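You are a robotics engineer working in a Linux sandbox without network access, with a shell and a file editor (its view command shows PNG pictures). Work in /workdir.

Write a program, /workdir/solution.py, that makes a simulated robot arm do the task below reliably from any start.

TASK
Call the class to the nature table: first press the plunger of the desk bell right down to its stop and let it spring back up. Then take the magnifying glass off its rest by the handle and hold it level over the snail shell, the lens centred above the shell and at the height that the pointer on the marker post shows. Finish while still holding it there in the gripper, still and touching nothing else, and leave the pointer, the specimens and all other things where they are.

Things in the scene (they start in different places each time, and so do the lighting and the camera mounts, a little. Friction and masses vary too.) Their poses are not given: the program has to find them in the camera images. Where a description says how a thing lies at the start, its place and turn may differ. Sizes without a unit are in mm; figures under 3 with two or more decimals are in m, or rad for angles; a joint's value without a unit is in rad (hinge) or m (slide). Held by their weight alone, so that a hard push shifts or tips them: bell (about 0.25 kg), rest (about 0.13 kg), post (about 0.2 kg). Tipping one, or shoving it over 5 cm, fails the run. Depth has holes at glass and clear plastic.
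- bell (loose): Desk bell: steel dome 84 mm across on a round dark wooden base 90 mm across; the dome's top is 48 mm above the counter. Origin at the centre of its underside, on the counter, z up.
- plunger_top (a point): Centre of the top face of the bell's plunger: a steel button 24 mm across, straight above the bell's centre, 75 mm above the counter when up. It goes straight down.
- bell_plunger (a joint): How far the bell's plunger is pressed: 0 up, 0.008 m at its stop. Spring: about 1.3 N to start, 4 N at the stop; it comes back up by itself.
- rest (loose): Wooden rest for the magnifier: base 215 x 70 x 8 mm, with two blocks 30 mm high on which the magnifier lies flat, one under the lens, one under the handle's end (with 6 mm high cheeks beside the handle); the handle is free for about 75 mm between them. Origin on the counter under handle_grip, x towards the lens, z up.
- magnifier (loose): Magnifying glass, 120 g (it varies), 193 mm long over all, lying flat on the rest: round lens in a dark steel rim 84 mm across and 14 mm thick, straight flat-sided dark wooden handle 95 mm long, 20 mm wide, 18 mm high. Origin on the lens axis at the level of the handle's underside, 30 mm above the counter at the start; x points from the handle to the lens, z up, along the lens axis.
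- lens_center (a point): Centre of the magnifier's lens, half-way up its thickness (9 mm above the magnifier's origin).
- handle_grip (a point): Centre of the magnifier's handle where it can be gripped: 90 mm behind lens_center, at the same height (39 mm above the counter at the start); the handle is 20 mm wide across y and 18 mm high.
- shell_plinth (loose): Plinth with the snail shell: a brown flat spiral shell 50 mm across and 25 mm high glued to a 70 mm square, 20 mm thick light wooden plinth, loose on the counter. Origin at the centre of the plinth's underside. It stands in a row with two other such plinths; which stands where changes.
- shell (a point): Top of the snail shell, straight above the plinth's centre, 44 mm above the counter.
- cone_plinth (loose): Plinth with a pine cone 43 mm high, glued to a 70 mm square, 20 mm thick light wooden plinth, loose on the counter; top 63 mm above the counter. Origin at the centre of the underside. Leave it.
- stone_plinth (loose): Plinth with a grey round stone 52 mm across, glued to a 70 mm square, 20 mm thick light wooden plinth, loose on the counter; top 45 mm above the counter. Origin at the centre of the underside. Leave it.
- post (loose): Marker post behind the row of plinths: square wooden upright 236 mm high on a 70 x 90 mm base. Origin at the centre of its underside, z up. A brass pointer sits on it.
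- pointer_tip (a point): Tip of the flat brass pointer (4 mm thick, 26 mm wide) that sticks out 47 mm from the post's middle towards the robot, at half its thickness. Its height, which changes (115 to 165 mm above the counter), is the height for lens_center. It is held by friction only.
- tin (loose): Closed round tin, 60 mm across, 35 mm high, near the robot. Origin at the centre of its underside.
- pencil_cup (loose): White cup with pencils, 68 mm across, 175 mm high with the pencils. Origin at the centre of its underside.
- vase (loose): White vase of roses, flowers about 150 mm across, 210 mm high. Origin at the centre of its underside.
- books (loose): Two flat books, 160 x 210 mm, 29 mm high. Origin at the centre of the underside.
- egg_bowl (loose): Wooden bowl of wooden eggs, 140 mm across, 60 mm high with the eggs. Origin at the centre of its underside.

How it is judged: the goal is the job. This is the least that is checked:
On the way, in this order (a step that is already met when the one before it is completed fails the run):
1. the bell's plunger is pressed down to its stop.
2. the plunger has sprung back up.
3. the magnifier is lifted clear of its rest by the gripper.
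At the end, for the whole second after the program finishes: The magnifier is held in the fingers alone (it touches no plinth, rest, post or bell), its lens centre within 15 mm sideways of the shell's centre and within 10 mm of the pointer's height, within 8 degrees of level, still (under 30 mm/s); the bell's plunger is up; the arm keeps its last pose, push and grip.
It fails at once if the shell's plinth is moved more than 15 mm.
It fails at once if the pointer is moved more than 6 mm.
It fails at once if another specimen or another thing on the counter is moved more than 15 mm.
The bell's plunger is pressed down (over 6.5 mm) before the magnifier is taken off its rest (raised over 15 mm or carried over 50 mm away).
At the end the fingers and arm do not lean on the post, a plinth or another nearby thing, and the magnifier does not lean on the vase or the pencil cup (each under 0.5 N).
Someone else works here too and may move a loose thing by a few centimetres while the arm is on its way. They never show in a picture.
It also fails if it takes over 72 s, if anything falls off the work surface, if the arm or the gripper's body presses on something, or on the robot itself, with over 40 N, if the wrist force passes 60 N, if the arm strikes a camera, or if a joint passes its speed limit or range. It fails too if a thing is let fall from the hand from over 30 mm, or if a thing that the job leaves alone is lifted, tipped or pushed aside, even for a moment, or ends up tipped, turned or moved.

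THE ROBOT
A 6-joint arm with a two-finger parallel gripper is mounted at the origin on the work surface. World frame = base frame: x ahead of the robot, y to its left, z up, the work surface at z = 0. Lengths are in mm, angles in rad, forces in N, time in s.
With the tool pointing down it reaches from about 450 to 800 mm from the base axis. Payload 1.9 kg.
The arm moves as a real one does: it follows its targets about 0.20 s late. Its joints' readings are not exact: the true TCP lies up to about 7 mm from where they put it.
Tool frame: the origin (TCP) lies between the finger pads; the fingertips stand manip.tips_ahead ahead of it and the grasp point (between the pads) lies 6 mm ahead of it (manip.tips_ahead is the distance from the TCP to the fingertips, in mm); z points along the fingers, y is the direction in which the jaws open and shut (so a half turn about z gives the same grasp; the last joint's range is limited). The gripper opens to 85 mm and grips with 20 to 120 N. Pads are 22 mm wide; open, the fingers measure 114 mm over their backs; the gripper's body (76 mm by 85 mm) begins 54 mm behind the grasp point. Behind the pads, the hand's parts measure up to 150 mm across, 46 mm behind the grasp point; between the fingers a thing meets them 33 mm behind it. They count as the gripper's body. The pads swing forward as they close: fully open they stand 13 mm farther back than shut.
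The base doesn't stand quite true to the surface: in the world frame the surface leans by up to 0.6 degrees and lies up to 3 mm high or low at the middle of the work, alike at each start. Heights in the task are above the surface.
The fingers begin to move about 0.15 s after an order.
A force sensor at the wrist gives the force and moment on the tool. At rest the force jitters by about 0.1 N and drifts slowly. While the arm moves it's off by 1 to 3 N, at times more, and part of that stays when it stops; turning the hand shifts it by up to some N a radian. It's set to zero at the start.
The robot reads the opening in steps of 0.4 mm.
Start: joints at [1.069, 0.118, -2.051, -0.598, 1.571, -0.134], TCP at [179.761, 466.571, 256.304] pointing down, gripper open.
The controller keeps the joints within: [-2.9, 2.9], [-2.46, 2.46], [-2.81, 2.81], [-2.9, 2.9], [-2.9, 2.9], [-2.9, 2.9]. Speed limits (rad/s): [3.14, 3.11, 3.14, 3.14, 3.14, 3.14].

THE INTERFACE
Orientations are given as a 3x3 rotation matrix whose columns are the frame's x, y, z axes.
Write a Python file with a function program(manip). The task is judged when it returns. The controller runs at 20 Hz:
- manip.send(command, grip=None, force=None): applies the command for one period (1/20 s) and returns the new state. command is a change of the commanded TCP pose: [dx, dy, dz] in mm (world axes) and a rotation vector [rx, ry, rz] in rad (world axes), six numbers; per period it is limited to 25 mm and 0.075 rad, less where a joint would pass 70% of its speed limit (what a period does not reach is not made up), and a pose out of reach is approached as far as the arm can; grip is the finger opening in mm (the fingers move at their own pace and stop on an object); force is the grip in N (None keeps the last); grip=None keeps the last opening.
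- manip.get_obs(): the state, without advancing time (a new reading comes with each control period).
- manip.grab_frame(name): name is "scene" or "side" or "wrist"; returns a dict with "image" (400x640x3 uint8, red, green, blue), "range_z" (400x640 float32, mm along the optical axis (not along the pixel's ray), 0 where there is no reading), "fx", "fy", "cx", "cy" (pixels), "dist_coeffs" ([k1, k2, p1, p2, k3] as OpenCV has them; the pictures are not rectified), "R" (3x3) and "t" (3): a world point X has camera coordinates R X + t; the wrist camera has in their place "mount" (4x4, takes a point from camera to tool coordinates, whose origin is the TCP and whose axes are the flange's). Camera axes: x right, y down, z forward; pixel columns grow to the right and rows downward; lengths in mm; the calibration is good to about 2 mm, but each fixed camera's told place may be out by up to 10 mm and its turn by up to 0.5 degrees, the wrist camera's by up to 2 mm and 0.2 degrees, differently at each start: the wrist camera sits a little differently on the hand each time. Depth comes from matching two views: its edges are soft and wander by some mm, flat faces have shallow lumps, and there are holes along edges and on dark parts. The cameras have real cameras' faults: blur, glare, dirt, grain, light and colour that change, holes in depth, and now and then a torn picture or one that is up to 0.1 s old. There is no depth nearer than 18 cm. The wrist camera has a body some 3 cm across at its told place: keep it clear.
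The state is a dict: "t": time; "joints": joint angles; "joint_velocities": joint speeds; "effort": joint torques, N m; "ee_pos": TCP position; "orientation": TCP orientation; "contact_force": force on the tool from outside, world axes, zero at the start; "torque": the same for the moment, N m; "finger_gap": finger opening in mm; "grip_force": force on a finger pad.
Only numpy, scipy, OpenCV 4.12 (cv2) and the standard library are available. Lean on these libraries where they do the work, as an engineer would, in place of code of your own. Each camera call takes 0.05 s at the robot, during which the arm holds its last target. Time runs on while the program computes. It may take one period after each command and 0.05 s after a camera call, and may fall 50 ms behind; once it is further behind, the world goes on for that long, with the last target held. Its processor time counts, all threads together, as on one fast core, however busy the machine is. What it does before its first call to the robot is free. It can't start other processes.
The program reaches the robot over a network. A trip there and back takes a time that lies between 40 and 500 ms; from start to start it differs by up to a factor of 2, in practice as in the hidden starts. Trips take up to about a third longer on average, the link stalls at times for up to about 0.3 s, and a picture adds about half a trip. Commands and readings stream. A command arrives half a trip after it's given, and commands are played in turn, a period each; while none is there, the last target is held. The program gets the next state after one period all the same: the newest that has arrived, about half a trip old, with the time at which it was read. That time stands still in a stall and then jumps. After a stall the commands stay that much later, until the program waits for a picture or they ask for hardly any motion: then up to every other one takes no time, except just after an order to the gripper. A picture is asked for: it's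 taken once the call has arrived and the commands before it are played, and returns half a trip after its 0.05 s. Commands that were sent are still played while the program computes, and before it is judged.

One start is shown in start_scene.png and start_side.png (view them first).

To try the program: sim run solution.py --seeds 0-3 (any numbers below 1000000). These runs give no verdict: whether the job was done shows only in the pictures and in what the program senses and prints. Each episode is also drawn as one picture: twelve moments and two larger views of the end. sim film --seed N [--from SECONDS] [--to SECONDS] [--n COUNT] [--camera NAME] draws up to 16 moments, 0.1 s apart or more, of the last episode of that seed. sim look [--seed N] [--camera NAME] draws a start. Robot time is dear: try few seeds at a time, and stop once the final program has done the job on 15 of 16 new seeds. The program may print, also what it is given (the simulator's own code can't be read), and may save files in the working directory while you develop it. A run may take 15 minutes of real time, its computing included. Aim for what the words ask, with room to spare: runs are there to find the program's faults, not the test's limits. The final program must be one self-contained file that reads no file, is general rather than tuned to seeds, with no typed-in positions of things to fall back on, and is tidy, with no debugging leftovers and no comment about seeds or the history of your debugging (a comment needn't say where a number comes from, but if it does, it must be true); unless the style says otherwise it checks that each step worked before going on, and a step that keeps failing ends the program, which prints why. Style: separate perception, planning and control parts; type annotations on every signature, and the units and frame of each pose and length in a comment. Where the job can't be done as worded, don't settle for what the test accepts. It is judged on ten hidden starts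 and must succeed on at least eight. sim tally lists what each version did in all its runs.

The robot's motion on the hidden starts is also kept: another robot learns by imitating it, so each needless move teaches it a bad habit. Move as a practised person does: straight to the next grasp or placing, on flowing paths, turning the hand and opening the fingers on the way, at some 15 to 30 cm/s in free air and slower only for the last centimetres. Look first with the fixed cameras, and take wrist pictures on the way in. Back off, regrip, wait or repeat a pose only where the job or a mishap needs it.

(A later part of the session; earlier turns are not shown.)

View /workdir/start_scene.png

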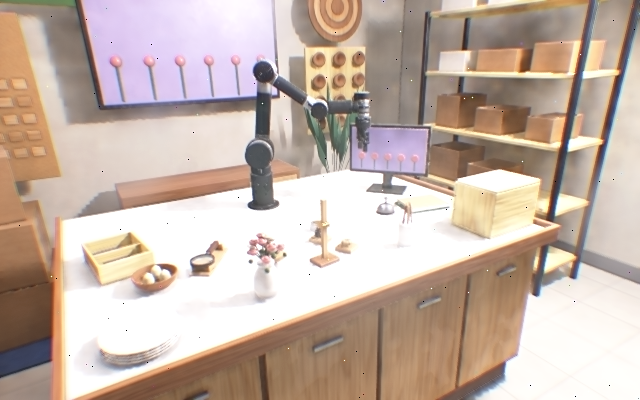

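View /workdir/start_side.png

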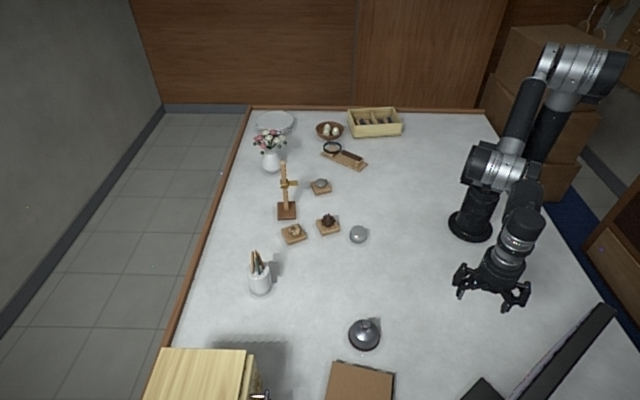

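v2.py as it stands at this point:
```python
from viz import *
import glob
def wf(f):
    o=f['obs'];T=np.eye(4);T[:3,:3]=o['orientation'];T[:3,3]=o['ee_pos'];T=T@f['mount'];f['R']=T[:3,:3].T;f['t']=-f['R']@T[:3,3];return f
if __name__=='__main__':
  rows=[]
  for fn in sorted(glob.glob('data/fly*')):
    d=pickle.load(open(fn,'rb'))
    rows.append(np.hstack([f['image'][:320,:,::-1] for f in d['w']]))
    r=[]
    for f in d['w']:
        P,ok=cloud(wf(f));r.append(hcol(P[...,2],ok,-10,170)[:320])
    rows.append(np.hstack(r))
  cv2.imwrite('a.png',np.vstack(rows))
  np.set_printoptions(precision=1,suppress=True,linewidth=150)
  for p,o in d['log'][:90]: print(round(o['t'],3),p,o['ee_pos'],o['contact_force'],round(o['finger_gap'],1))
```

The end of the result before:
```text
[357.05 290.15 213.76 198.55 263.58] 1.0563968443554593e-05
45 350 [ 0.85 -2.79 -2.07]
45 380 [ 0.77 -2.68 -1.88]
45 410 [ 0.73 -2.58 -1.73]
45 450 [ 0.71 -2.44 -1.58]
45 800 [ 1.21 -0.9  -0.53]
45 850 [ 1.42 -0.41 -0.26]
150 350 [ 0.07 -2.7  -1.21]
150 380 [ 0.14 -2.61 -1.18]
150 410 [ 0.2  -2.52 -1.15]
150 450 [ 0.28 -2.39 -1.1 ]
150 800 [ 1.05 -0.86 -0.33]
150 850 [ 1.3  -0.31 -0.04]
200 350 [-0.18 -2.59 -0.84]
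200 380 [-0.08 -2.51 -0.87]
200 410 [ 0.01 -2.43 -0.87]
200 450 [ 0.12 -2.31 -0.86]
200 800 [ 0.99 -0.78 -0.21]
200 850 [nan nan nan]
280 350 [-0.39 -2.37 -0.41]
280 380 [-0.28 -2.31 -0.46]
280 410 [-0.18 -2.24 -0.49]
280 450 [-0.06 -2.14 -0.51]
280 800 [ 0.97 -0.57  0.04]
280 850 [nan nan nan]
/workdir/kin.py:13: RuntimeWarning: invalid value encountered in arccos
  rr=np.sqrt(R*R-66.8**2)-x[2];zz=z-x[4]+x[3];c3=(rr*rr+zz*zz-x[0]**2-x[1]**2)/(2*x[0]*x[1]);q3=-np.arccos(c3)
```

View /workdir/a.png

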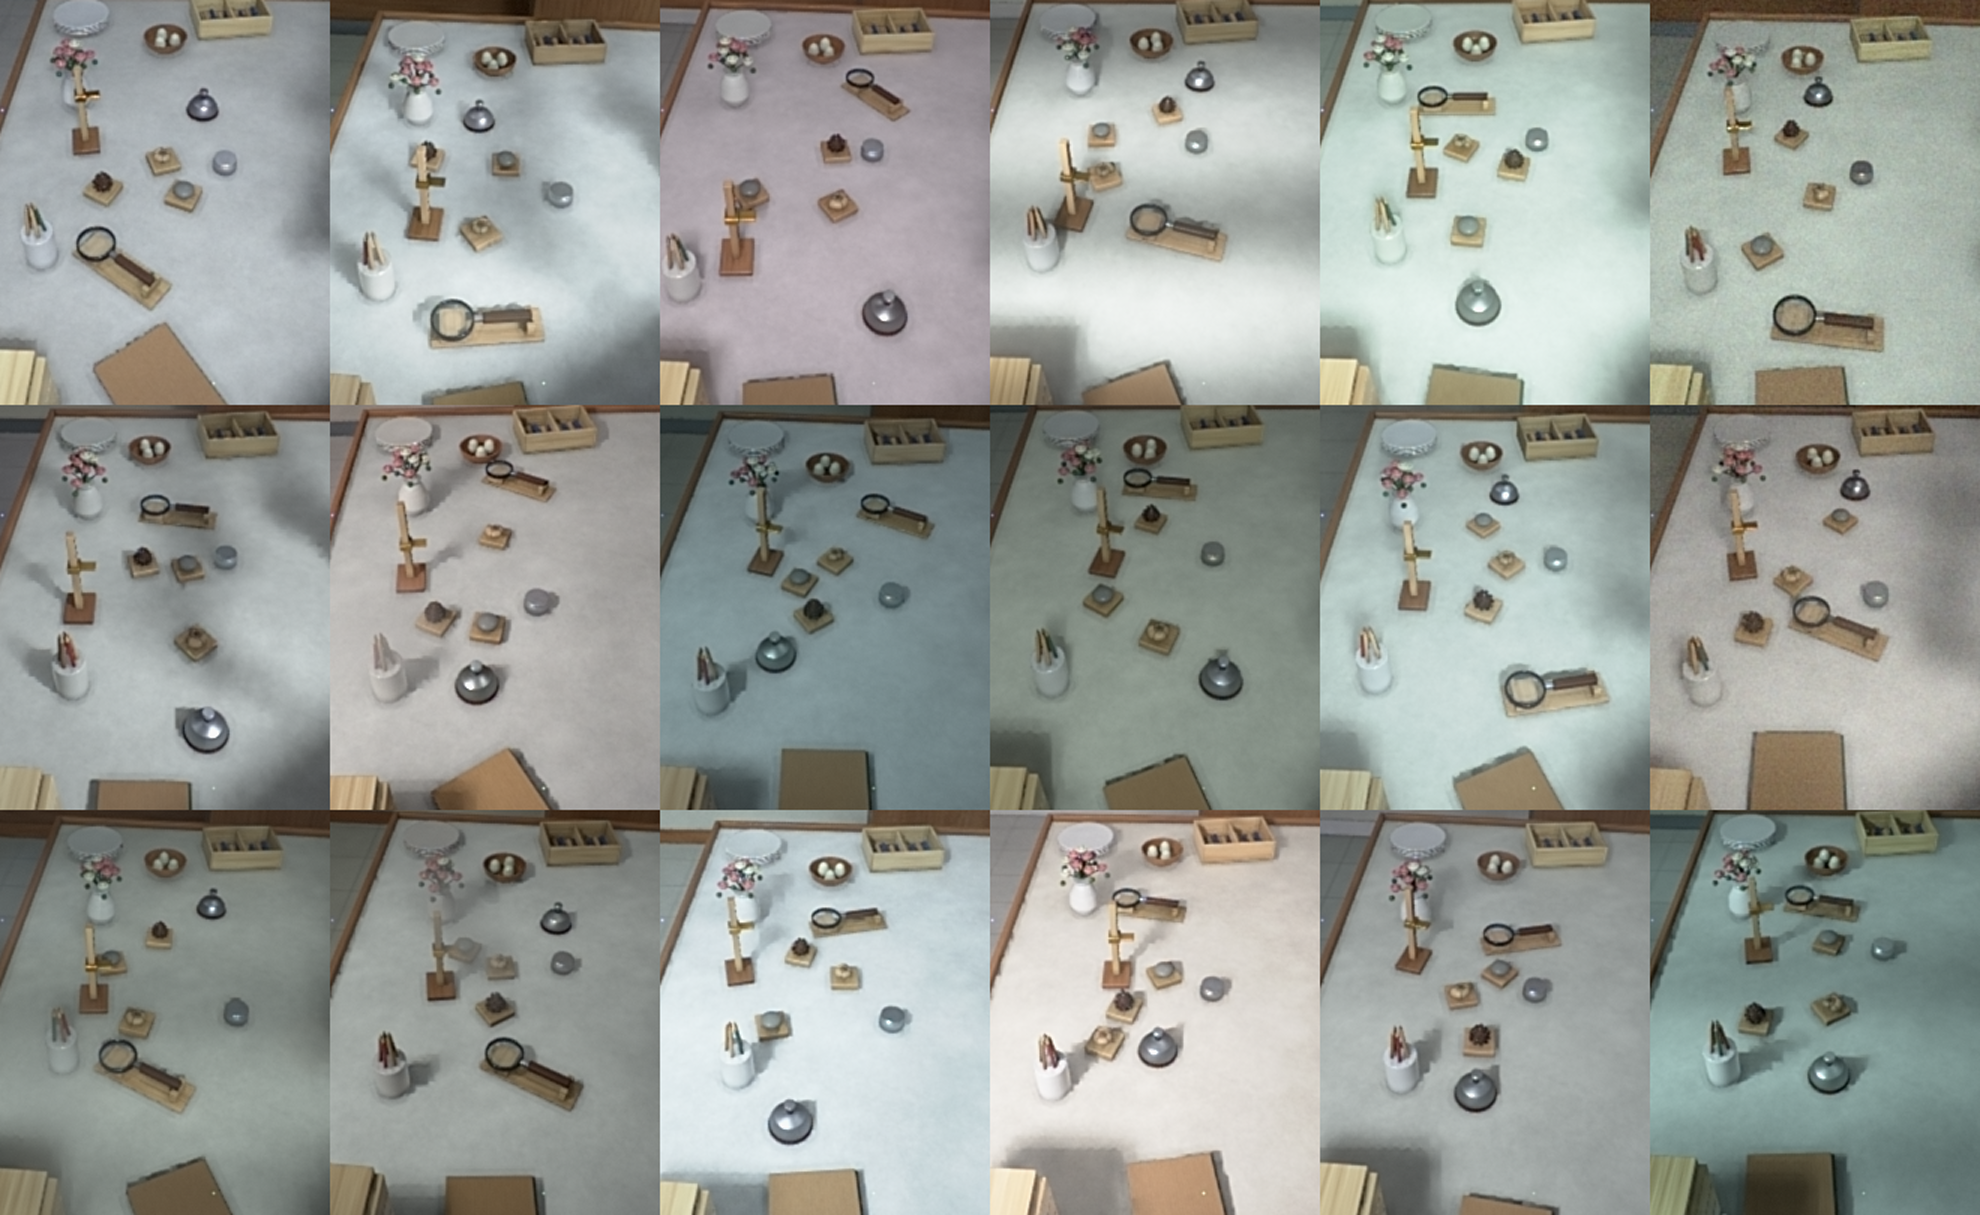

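```bash
cd /workdir; cat > v3.py <<'E'
from v2 import *
import io,contextlib
def level(P,ok):
    m=ok&(P[...,0]>250)&(P[...,0]<900)&(abs(P[...,1])<550)&(abs(P[...,2])<40)
    Q=P[m];A=np.c_[Q[:,:2]-[600,0],np.ones(len(Q))];w=abs(Q[:,2]-np.median(Q[:,2]))<15
    for t in(8,4,3,3):
        c=np.linalg.lstsq(A[w],Q[w,2],rcond=None)[0];r=Q[:,2]-A@c;w=abs(r)<t
    print(np.round(c*[1000,1000,1],1),r[w].std().round(1))
    P=P.copy();P[...,2]-=(P[...,0]-600)*c[0]+P[...,1]*c[1]+c[2];return P
W={}
for fn in sorted(glob.glob('data/fly*')):
    d=pickle.load(open(fn,'rb'))
    for i,f in enumerate(d['w']):
        P,ok=cloud(wf(f));W[fn[8:12],i]=(level(P,ok),ok,f)
out=[]
for key,(u,v),R in[(('5659',0),(352,153),60),(('5655',1),(520,190),60),(('5885',1),(283,107),60),(('5655',1),(240,118),60),(('5655',1),(338,172),60),(('5655',1),(190,245),110),(('5885',1),(388,125),60),(('5655',0),(370,95),60)]:
    P,ok,f=W[key];s=P[v-8:v+8,u-8:u+8][ok[v-8:v+8,u-8:u+8]];c=np.median(s,0)[:2]
    m=ok&(np.abs(P[...,:2]-c).max(-1)<R);Q=P[m]-np.r_[c,0];C=f['image'][m][:,::-1];k=200/R*1.1
    im=np.zeros((900,440,3),np.uint8)
    for i in np.argsort(Q[:,2]):
        q=Q[i];cv2.circle(im,(int(220-q[1]*k),int(220-q[0]*k)),2,np.clip(C[i]*1.3,0,255).tolist(),-1);cv2.circle(im,(int(220-q[0]*k),int(880-q[2]*2.5)),1,(255,255,255),-1)
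    for z in range(0,180,20): cv2.line(im,(0,int(880-z*2.5)),(440,int(880-z*2.5)),(0,90,0))
    out.append(im)
cv2.imwrite('a.png',np.vstack([np.hstack(out[:4]),np.hstack(out[4:])]))
E
python3 v3.py
```

View /workdir/a.png

```text
[-1.2 -8.5 -0.4] 0.9
[-2.  -4.6 -0. ] 0.9
[-0.9 -1.   1.6] 0.9
[ -1.3 -10.6   0.9] 0.9
[-2.2 -6.7  0.8] 0.9
[-1.  -3.   1.7] 0.9
[ -0.4 -12.9   0.6] 0.9
[-1.2 -9.1 -0.2] 0.9
[-0.1 -5.3  0.1] 0.9
```

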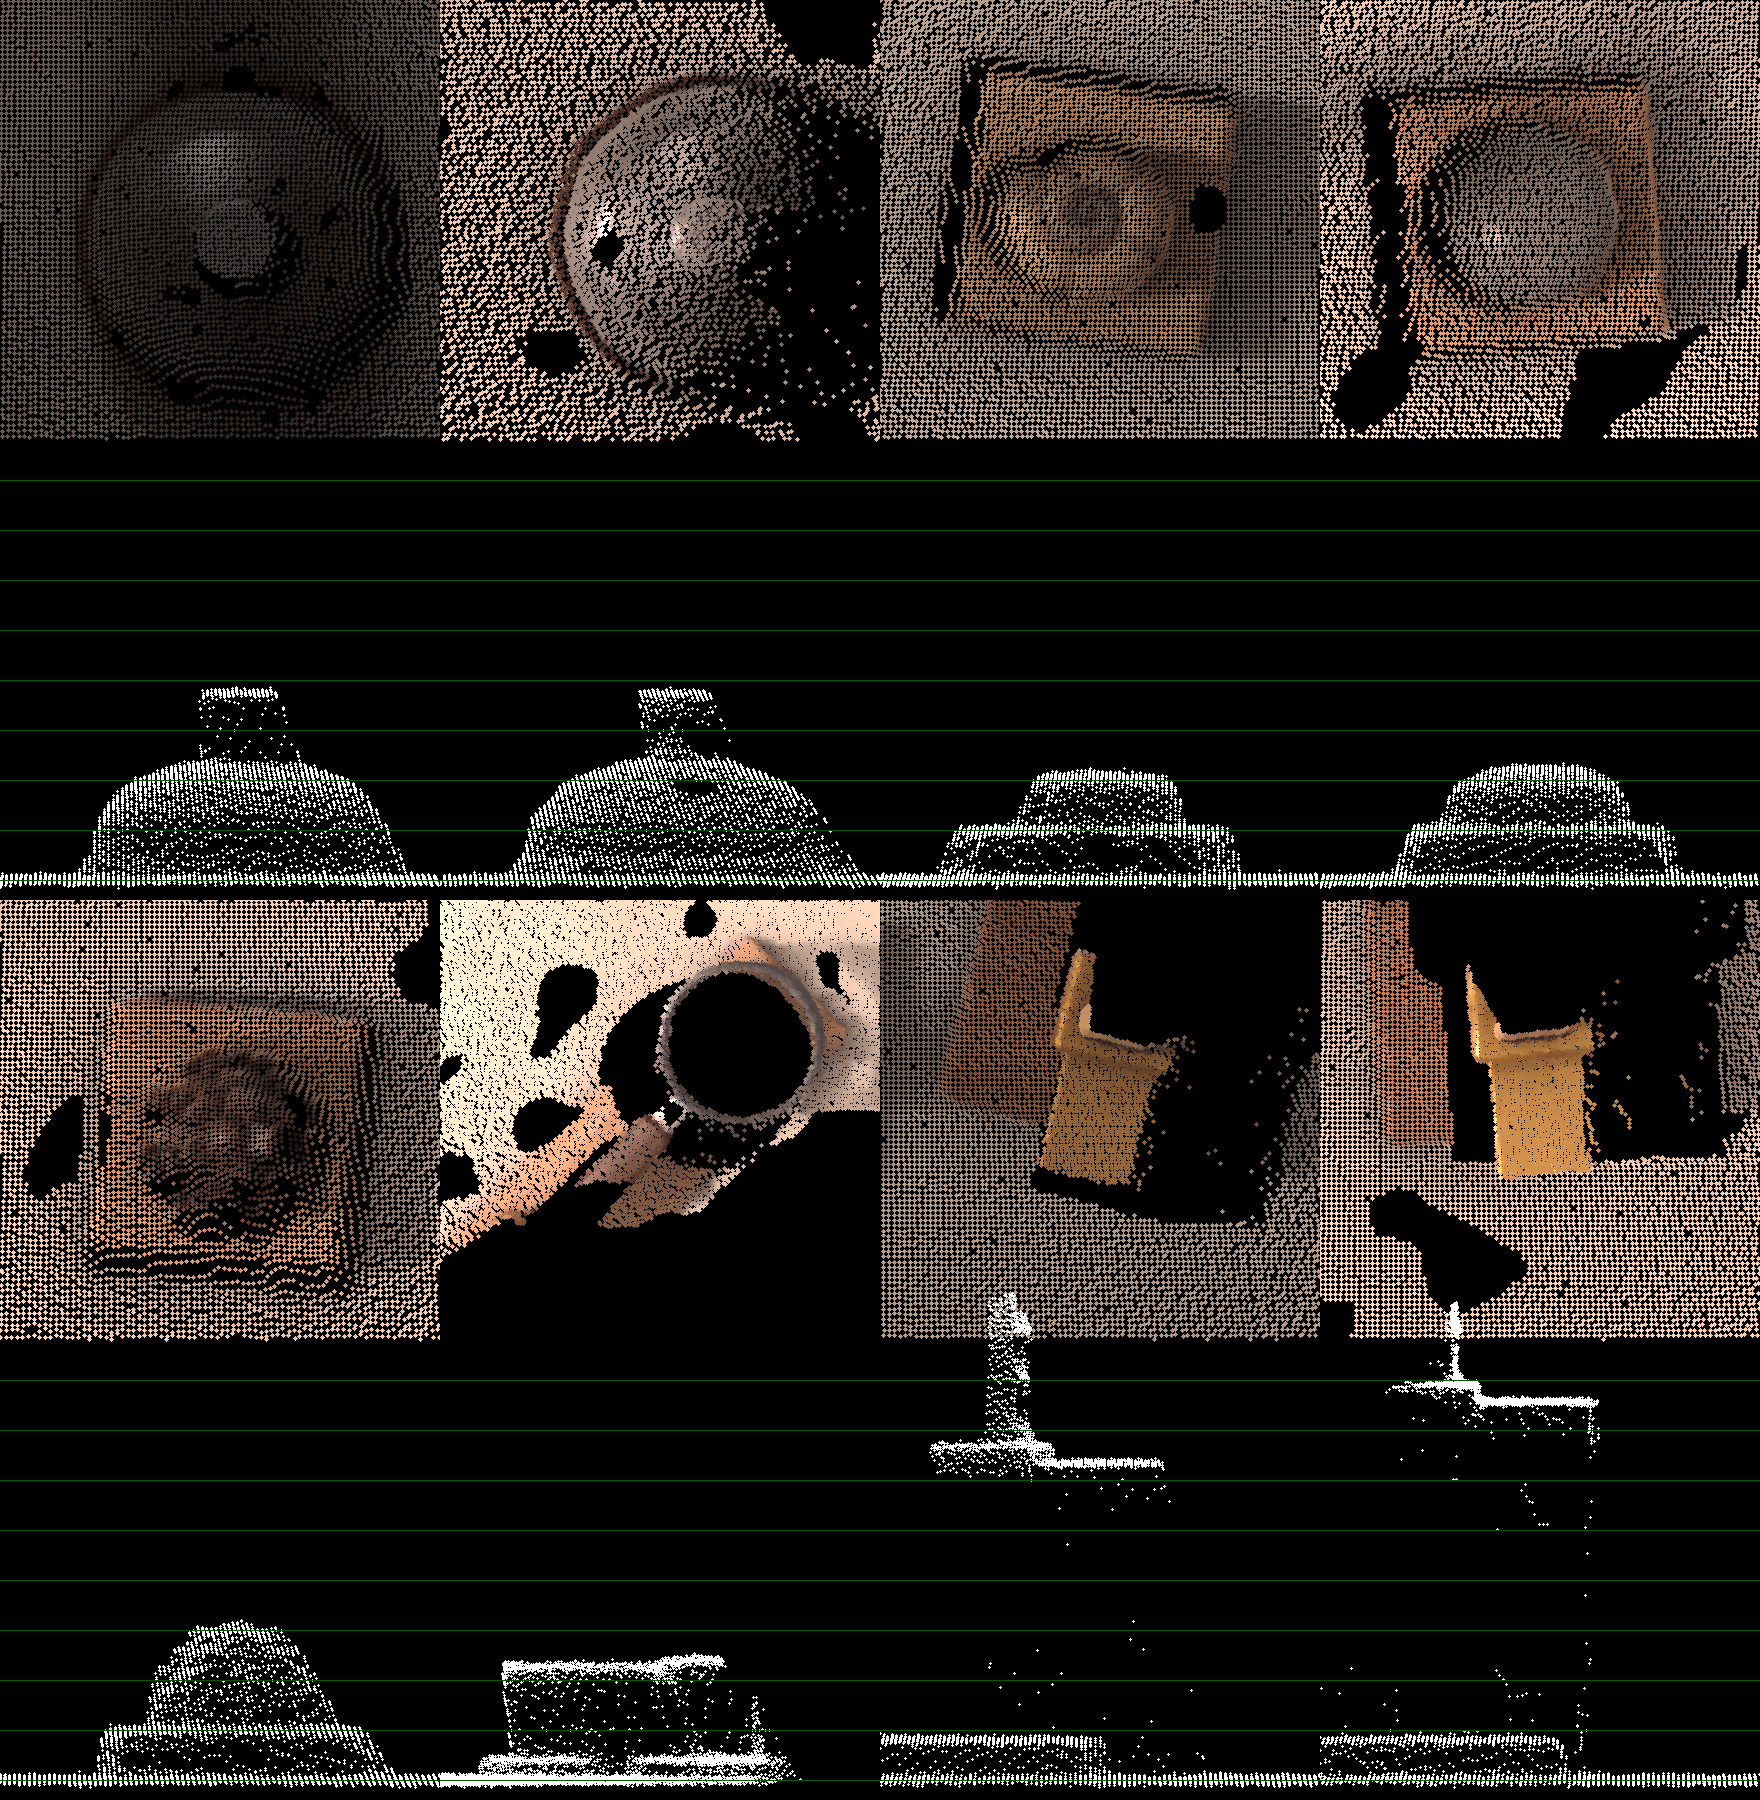

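```bash
cd /workdir; cat > p1.py <<'E'
"""Ring the desk bell, then hold the magnifying glass over the snail shell at the pointer's height.

Lengths are in mm, angles in rad, forces in N and times in s. The frames are:
  world    the robot's base frame, in which the arm reports and is commanded;
  counter  the world's x and y, with z the height above the counter;
  tool     origin at the TCP, z along the fingers, x towards the wrist camera.
The hand always points down, so its pose is the array (x, y, z, yaw): the TCP and the heading
of the tool's x axis.
"""
from __future__ import annotations

from dataclasses import dataclass
from functools import lru_cache
from typing import Any, Callable, Optional, TypeVar

import cv2
import numpy as np
from scipy.interpolate import BSpline
from scipy.optimize import least_squares
from scipy.spatial import cKDTree
from scipy.spatial.transform import Rotation

Array = np.ndarray
Found = TypeVar("Found")

# Heights, mm above the counter.
BUTTON_TOP = 75.0
LENS_AT_REST = 39.0
MAGNIFIER_TOP = 47.0
PLINTH_TOP = 20.0
POST_TOP = 236.0
POINTER_RANGE = (115.0, 165.0)

# Sizes, mm.
PLUNGER_TRAVEL = 8.0
RIM_RADIUS = 42.0
RIM_HALF_THICKNESS = 7.0
GRIP_TO_LENS = 90.0
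HANDLE_WIDTH = 20.0
PLINTH_SIDE = 70.0
POINTER_REACH = 47.0
POINTER_HALF_THICKNESS = 2.0
GRASP_AHEAD = 6.0        # from the TCP to the grasp point
NEAREST_DEPTH = 180.0    # the cameras give no depth nearer than this

# The part of the counter that is searched: the arm's reach and a margin; mm, world x and y.
AREA_MIN = np.array([300.0, -620.0])
AREA_MAX = np.array([900.0, 620.0])


class TaskError(Exception):
    """A step that could not be done; the message says why."""


def heading(yaw: float) -> Array:
    """Unit vector (x, y) of a heading in rad."""
    return np.array([np.cos(yaw), np.sin(yaw)])


# ======================================================================================
# Perception
# ======================================================================================

@lru_cache(maxsize=None)
def pixel_rays(intrinsics: tuple[float, ...], shape: tuple[int, int]) -> Array:
    """Ray (x, y, 1) of every pixel in the camera frame, from (fx, fy, cx, cy, *distortion)."""
    fx, fy, cx, cy, *distortion = intrinsics
    matrix = np.array([[fx, 0.0, cx], [0.0, fy, cy], [0.0, 0.0, 1.0]])
    rays, _ = cv2.initInverseRectificationMap(matrix, np.array(distortion), np.eye(3), np.eye(3),
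                                              shape[::-1], cv2.CV_32FC2)
    return np.dstack([rays, np.ones(shape, np.float32)])


class View:
    """A colour and depth picture, as points in the counter frame."""

    def __init__(self, frame: dict[str, Any], camera: Array) -> None:
        """camera: 4x4 pose that takes camera to world coordinates, mm."""
        self.image = frame["image"]
        self.camera = camera
        self.distortion = np.asarray(frame["dist_coeffs"], float)
        self.focal = np.array([frame["fx"], frame["fy"]])
        self.principal = np.array([frame["cx"], frame["cy"]])
        depth = frame["range_z"]
        self.valid = depth > 0
        rays = pixel_rays((*self.focal, *self.principal, *self.distortion), depth.shape)
        local = rays * depth[..., None]
        self.plane = self._fit_counter(cv2.transform(local[::5, ::5], camera[:3])[self.valid[::5, ::5]])
        levelling = np.eye(4)
        levelling[2] = [-self.plane[0], -self.plane[1], 1.0, -self.plane[2]]
        self.to_counter = levelling @ camera                      # camera to counter frame
        self.points = cv2.transform(local, self.to_counter[:3])   # mm, counter frame
        self.height = np.where(self.valid, self.points[..., 2], np.float32(np.nan))
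        self.usable = (self.valid & self._off_edges(depth)
                       & (cv2.inRange(self.points, (*AREA_MIN, -20.0), (*AREA_MAX, 300.0)) > 0))

    @staticmethod
    def _fit_counter(points: Array) -> Array:
        """Counter plane (a, b, c), world z = a x + b y + c, among world points in mm."""
        points = points[np.all((points[:, :2] > AREA_MIN) & (points[:, :2] < AREA_MAX), axis=1)
                        & (np.abs(points[:, 2]) < 45.0)].astype(float)
        if len(points) < 200:
            return np.zeros(3)
        design = np.c_[points[:, :2], np.ones(len(points))]
        residual = points[:, 2] - np.percentile(points[:, 2], 35)
        for limit in (10.0, 6.0, 4.0, 4.0):
            near = np.abs(residual) < limit
            plane = np.linalg.lstsq(design[near], points[near, 2], rcond=None)[0]
            residual = points[:, 2] - design @ plane
        return plane

    def _off_edges(self, depth: Array) -> Array:
        """Mask without the pixels that soft depth edges smear along the line of sight."""
        kernel = np.ones((3, 3), np.uint8)
        spread = cv2.dilate(depth, kernel) - cv2.erode(np.where(self.valid, depth, np.float32(1e5)), kernel)
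        return spread < 9.0 * depth / self.focal[0]

    def counter_z(self, xy: Array) -> float:
        """World z of the counter at world (x, y), mm."""
        return float(self.plane @ [xy[0], xy[1], 1.0])

    def project(self, points: Array) -> Array:
        """Pixel (column, row) of points given in the counter frame, mm."""
        inverse = np.linalg.inv(self.to_counter)
        return self.project_local(points @ inverse[:3, :3].T + inverse[:3, 3])

    def project_local(self, points: Array) -> Array:
        """Pixel (column, row) of points given in the camera frame, mm."""
        flat = points[..., :2] / points[..., 2:]
        r2 = np.sum(flat * flat, axis=-1, keepdims=True)
        k1, k2, _, _, k3 = self.distortion
        return flat * (1.0 + r2 * (k1 + r2 * (k2 + r2 * k3))) * self.focal + self.principal

    def near(self, xy: Array, radius: float) -> Array:
        """Mask of the usable pixels within a square of half side `radius` about xy, mm."""
        return self.usable & (cv2.inRange(self.points, (*(xy - radius), -20.0), (*(xy + radius), 300.0)) > 0)

    def warmth(self) -> Array:
        """Per pixel, log(red / blue) less that of the counter: 0 on grey things, about 0.6 on wood."""
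        smooth = cv2.blur(self.image, (2, 2), anchor=(0, 0)) if False else self.image
        red, blue = (smooth[..., channel].astype(np.float32) + 3.0 for channel in (0, 2))
        warmth = cv2.log(red / blue)
        counter = np.abs(self.height[::5, ::5]) < 4.0
        return warmth - float(np.median(warmth[::5, ::5][counter])) if counter.any() else warmth


@dataclass
class Match:
    """Where a flat outline fits a picture best."""
    xy: Array       # mm, counter frame
    yaw: float      # rad
    score: float    # 1 for a perfect fit


def match_outline(view: View, evidence: Array, outline: Callable[[Array, Array], Array], size: float,
                  level: float, low: Array, high: Array, yaws: Array, cell: float) -> Match:
    """Fit a flat shape that lies `level` mm above the counter with its origin between `low` and `high`.

    evidence is an image of 1 (the thing), -1 (not the thing) and 0 (unknown); outline(x, y) gives the
    same for points within `size` mm of the origin in the thing's own frame. cell is the grid step, mm.
    """
    half = int(size / cell)
    xs, ys = (low[i] + cell * np.arange(-half, int((high[i] - low[i]) / cell) + half + 1) for i in (0, 1))
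    grid = np.stack(np.broadcast_arrays(xs[None, :], ys[:, None], level), axis=-1)
    pixels = view.project(grid).astype(np.float32)
    plan = cv2.remap(evidence, pixels, None, cv2.INTER_LINEAR)
    x, y = np.meshgrid(*[cell * np.arange(-half, half + 1, dtype=np.float32)] * 2)
    best = Match(low, 0.0, -np.inf)
    for yaw in yaws:
        cos, sin = heading(yaw).astype(np.float32)
        template = outline(cos * x + sin * y, cos * y - sin * x).astype(np.float32)
        _, score, _, place = cv2.minMaxLoc(cv2.matchTemplate(plan, template, cv2.TM_CCORR))
        score /= np.abs(template).sum()
        if score > best.score:
            best = Match(low + cell * np.array(place), float(yaw), float(score))
    return best


def signed(distance: Array, border: float) -> Array:
    """1 inside a shape and -1 in a border around it, from the distance to its edge (inside < 0), mm."""
    return np.clip(-distance, -1.0, 1.0) * (distance < border)


def magnifier_outline(x: Array, y: Array) -> Array:
    """Top faces of the rim and the handle; mm from the lens axis, x from the handle to the lens."""
    radius = np.hypot(x, y)
    handle = np.maximum(np.abs(x + 84.0) - 36.0, np.abs(y) - HANDLE_WIDTH / 2)
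    rim = np.abs(radius - (RIM_RADIUS - 3.0)) - 3.0
    return signed(np.minimum(handle, rim), 9.0) * (x > -118.0)


def plinth_outline(x: Array, y: Array) -> Array:
    """Outer part of a plinth's top; mm from its centre."""
    distance = np.maximum(np.abs(x), np.abs(y)) - PLINTH_SIDE / 2
    return signed(distance, 9.0) * (distance > -12.0)


def find_magnifier(view: View, guess: Optional[Match] = None) -> Optional[Match]:
    """Lens centre and heading of the magnifier on its rest: anywhere, or in detail about a guess."""
    glass = cv2.erode((~view.valid).astype(np.uint8), np.ones((3, 3), np.uint8)) > 0
    raised = np.abs(view.height - MAGNIFIER_TOP + 3.0) < (12.0 if guess is None else 8.0)
    evidence = raised.astype(np.float32) - (view.valid & ~raised) - 0.5 * glass.astype(np.float32)

    def search(low: Array, high: Array, yaws: Array, cell: float) -> Match:
        return match_outline(view, evidence, magnifier_outline, 122.0, MAGNIFIER_TOP, low, high, yaws, cell)

    if guess is None:
        rough = search(AREA_MIN, AREA_MAX, np.radians(np.arange(-120, 121, 8)), 5.0)
    else:
        rough = search(guess.xy - 72.0, guess.xy + 72.0, guess.yaw + np.radians(np.arange(-24, 25, 6)), 3.0)
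    fine = search(rough.xy - 6.0, rough.xy + 6.0, rough.yaw + np.radians(np.arange(-6, 7, 1.5)), 1.5)
    return fine


def dome_distance(points: Array, xy: Array) -> Array:
    """Distance of counter-frame points from the dome of a bell that stands at xy, mm."""
    radius = np.hypot(points[:, 0] - xy[0], points[:, 1] - xy[1])
    return (np.hypot(radius / 42.0, (points[:, 2] - 12.0) / 36.0) - 1.0) * 39.0


@dataclass
class Lump:
    """A low free-standing thing, as seen from above."""
    xy: Array           # centre, mm, counter frame
    top: float          # mm above the counter
    top_warmth: float   # colour of its upper part
    foot_warmth: float  # colour of what it stands on


def find_lumps(view: View) -> list[Lump]:
    """The things 30 to 90 mm high that are no wider than the bell."""
    cell = 5.0
    raised = view.usable & (view.height > 8.0)
    points, warmth = view.points[raised], view.warmth()[raised]
    relief = np.zeros(((AREA_MAX - AREA_MIN) / cell).astype(int) + 1, np.float32)
    np.maximum.at(relief, tuple(((points[:, :2] - AREA_MIN) / cell).astype(int).T), points[:, 2])
    relief = cv2.GaussianBlur(cv2.dilate(relief, np.ones((3, 3), np.uint8)), (0, 0), 1.6)
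    peaks = (relief == cv2.dilate(relief, np.ones((13, 13), np.uint8))) & (relief > 26.0) & (relief < 90.0)
    lumps = []
    for peak in np.argwhere(peaks):
        xy = AREA_MIN + cell * (peak + 0.5)
        radius = np.hypot(*(points[:, :2] - xy).T)
        height = points[:, 2]
        if np.sum(radius < 18.0) < 8:
            continue
        top = float(np.percentile(height[radius < 18.0], 92))
        upper = (radius < 22.0) & (height > min(top - 8.0, 36.0))
        foot = (radius < 46.0) & (radius > 24.0) & (height > 11.0) & (height < 26.0)
        if foot.sum() >= 8:
            lumps.append(Lump(xy, top, float(np.median(warmth[upper])), float(np.median(warmth[foot]))))
    return lumps
E
cat > t1.py <<'E'
from p1 import *
import pickle,glob,time
def cam(f):
    T=np.eye(4);T[:3,:3]=f['R'].T;T[:3,3]=-f['R'].T@f['t'];return T
ims=[]
for fn in sorted(glob.glob('data/cap*')):
    f=pickle.load(open(fn,'rb'))['side'];t=time.process_time();v=View(f,cam(f));t1=time.process_time();m=find_magnifier(v);t2=time.process_time();L=find_lumps(v);t3=time.process_time()
    print(fn,m.xy,round(m.yaw,2),round(m.score,2),np.round([t1-t,t2-t1,t3-t2],3))
    im=cv2.resize(f['image'][90:390,210:450,::-1],None,fx=2,fy=2,interpolation=cv2.INTER_CUBIC)
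    px=lambda p:tuple(((v.project(np.array(p,float))-[210,90])*2+.5).astype(int))
    cv2.line(im,px([*m.xy,47]),px([*(m.xy-130*heading(m.yaw)),47]),(0,255,0),1)
    for l in L:
        p=px([*l.xy,l.top]);cv2.circle(im,p,2,(0,0,255),-1);cv2.putText(im,f'{l.top:.0f} {l.top_warmth*100:.0f} {l.foot_warmth*100:.0f}',(p[0]+8,p[1]-8),0,.45,(255,0,0),1)
    ims.append(im)
for k,n in((0,'a'),(12,'b')): cv2.imwrite(n+'.png',np.vstack([np.hstack(ims[k+i:k+i+4]) for i in(0,4,8)]))
E
python3 t1.py
```

View /workdir/a.png

View /workdir/b.png

```text
data/cap0.pkl [817. 366.] 0.05 0.51 [0.064 0.084 0.009]
data/cap1.pkl [ 645. -320.] -1.93 0.53 [0.006 0.073 0.007]
data/cap2.pkl [ 582. -422.] 1.7 0.55 [0.006 0.073 0.007]
data/cap3.pkl [404. 309.] 2.2 0.56 [0.005 0.074 0.007]
data/cap4.pkl [ 655. -289.] 0.05 0.5 [0.012 0.1   0.013]
data/cap5.pkl [560. 335.] -0.47 0.63 [0.007 0.079 0.007]
data/cap54365.pkl [ 545.5 -407. ] 1.45 0.52 [0.015 0.074 0.008]
data/cap54990.pkl [583.5 388.5] 0.14 0.67 [0.005 0.075 0.007]
data/cap55416.pkl [ 509.5 -430. ] 1.76 0.54 [0.015 0.076 0.007]
data/cap55426.pkl [ 623. -473.] -0.05 0.53 [0.005 0.075 0.007]
data/cap55743.pkl [780. 317.] 0.53 0.52 [0.015 0.076 0.007]
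data/cap55856.pkl [550.  384.5] -0.09 0.63 [0.005 0.074 0.007]
data/cap55868.pkl [ 583.5 -455. ] 1.7 0.55 [0.015 0.073 0.007]
data/cap55971.pkl [ 638.  -504.5] -0.05 0.51 [0.005 0.073 0.008]
data/cap56054.pkl [ 806.5 -298.5] -0.81 0.55 [0.019 0.075 0.007]
data/cap56097.pkl [ 630.  -453.5] 0.14 0.54 [0.005 0.074 0.007]
data/cap56301.pkl [442.  311.5] 0.17 0.63 [0.014 0.074 0.007]
data/cap56909.pkl [ 625.  -438.5] 0.0 0.53 [0.005 0.075 0.007]
data/cap56940.pkl [626.5 242. ] -0.47 0.6 [0.014 0.074 0.007]
data/cap57306.pkl [505.  233.5] -0.45 0.57 [0.004 0.074 0.006]
data/cap57418.pkl [ 544.  -401.5] 1.61 0.58 [0.016 0.075 0.007]
data/cap57631.pkl [ 512.  -463.5] 1.73 0.53 [0.005 0.074 0.007]
data/cap57936.pkl [ 575. -400.] 1.28 0.52 [0.014 0.073 0.006]
data/cap58325.pkl [794.  348.5] 0.28 0.53 [0.005 0.074 0.007]
```

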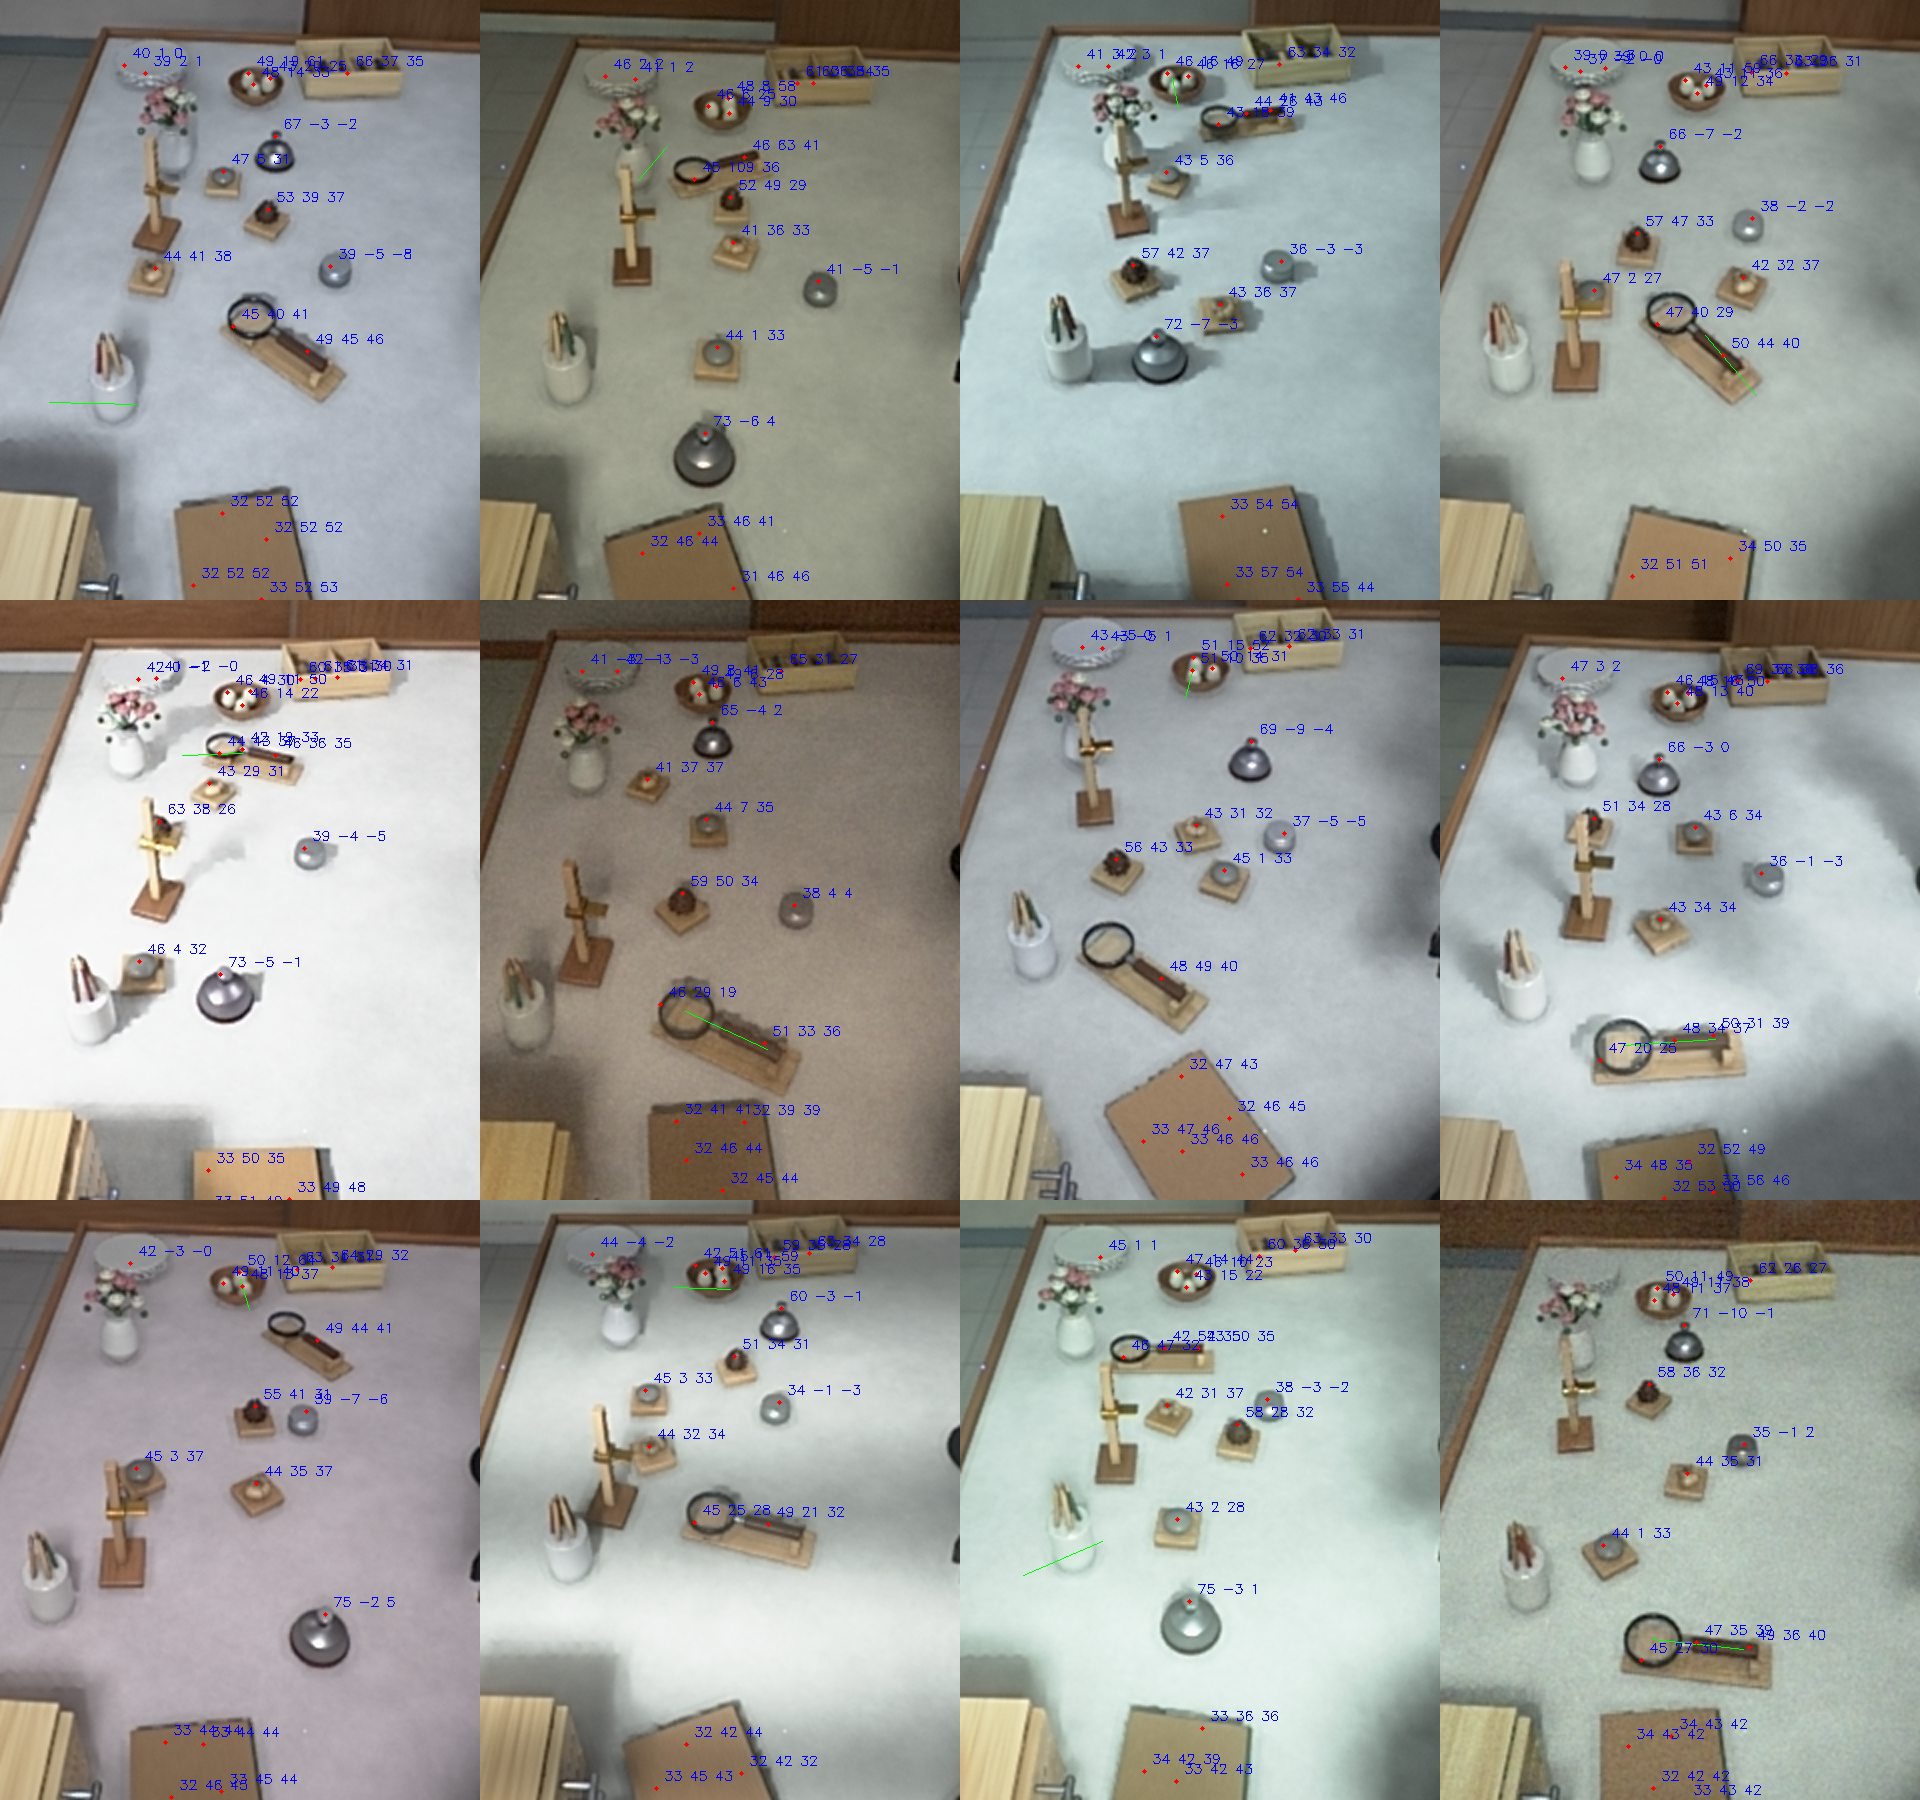

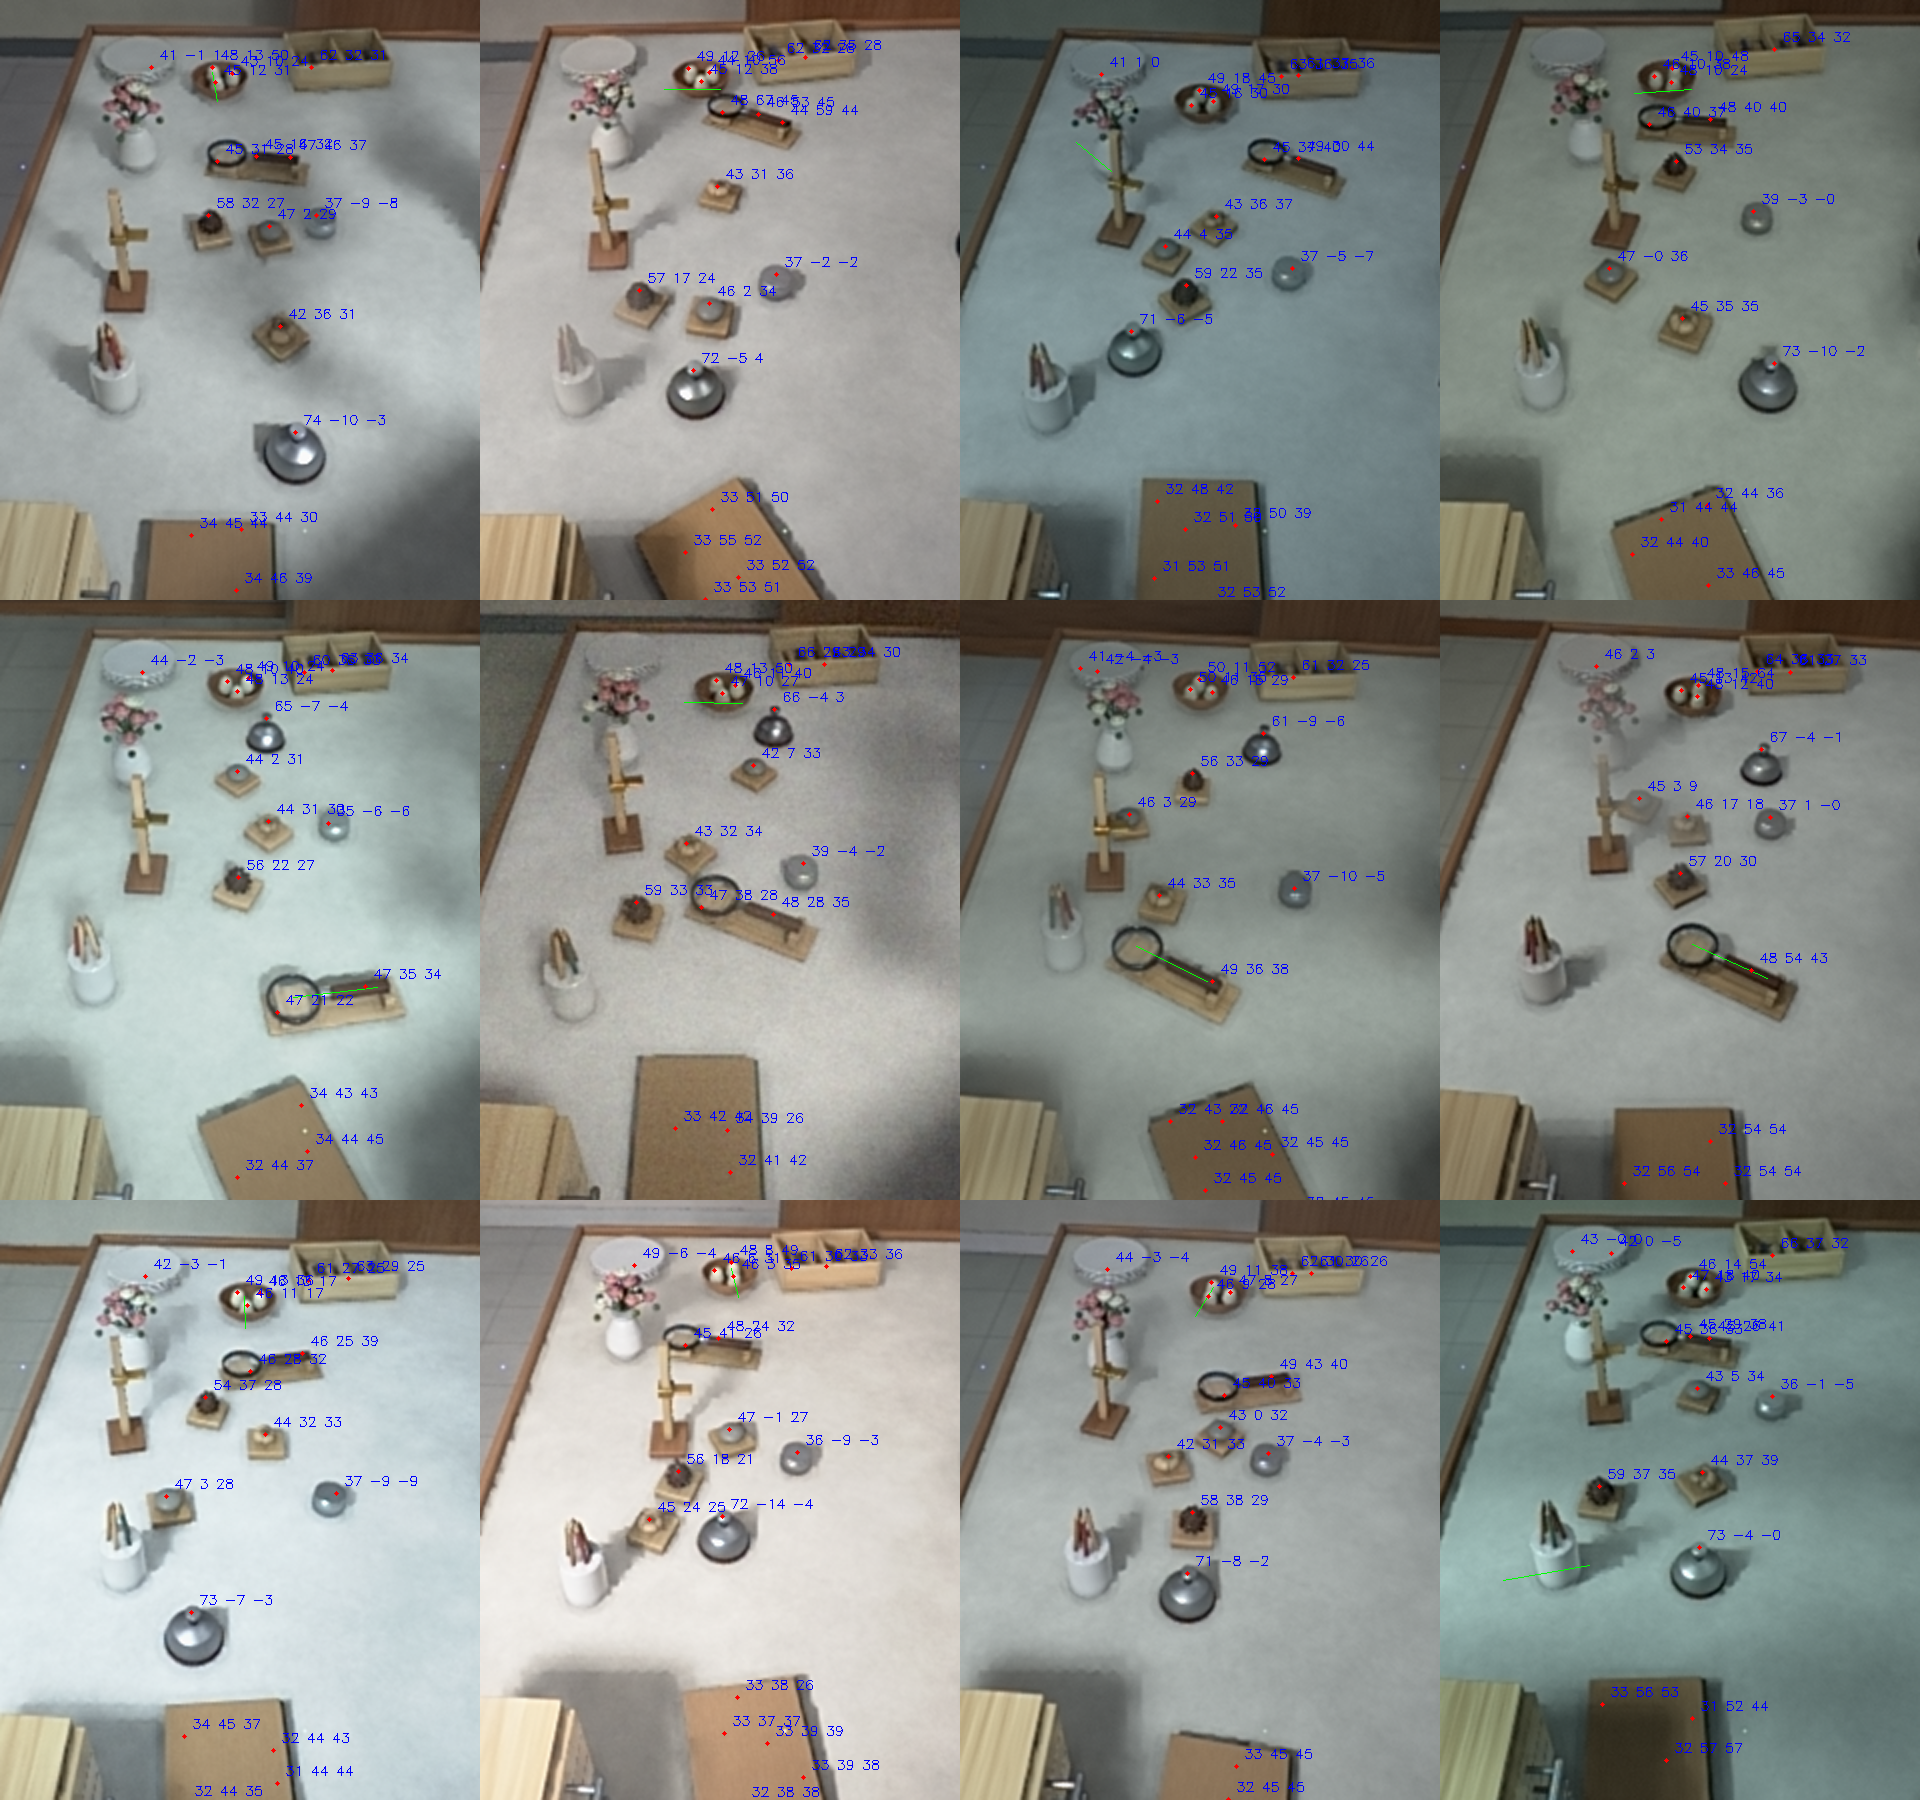

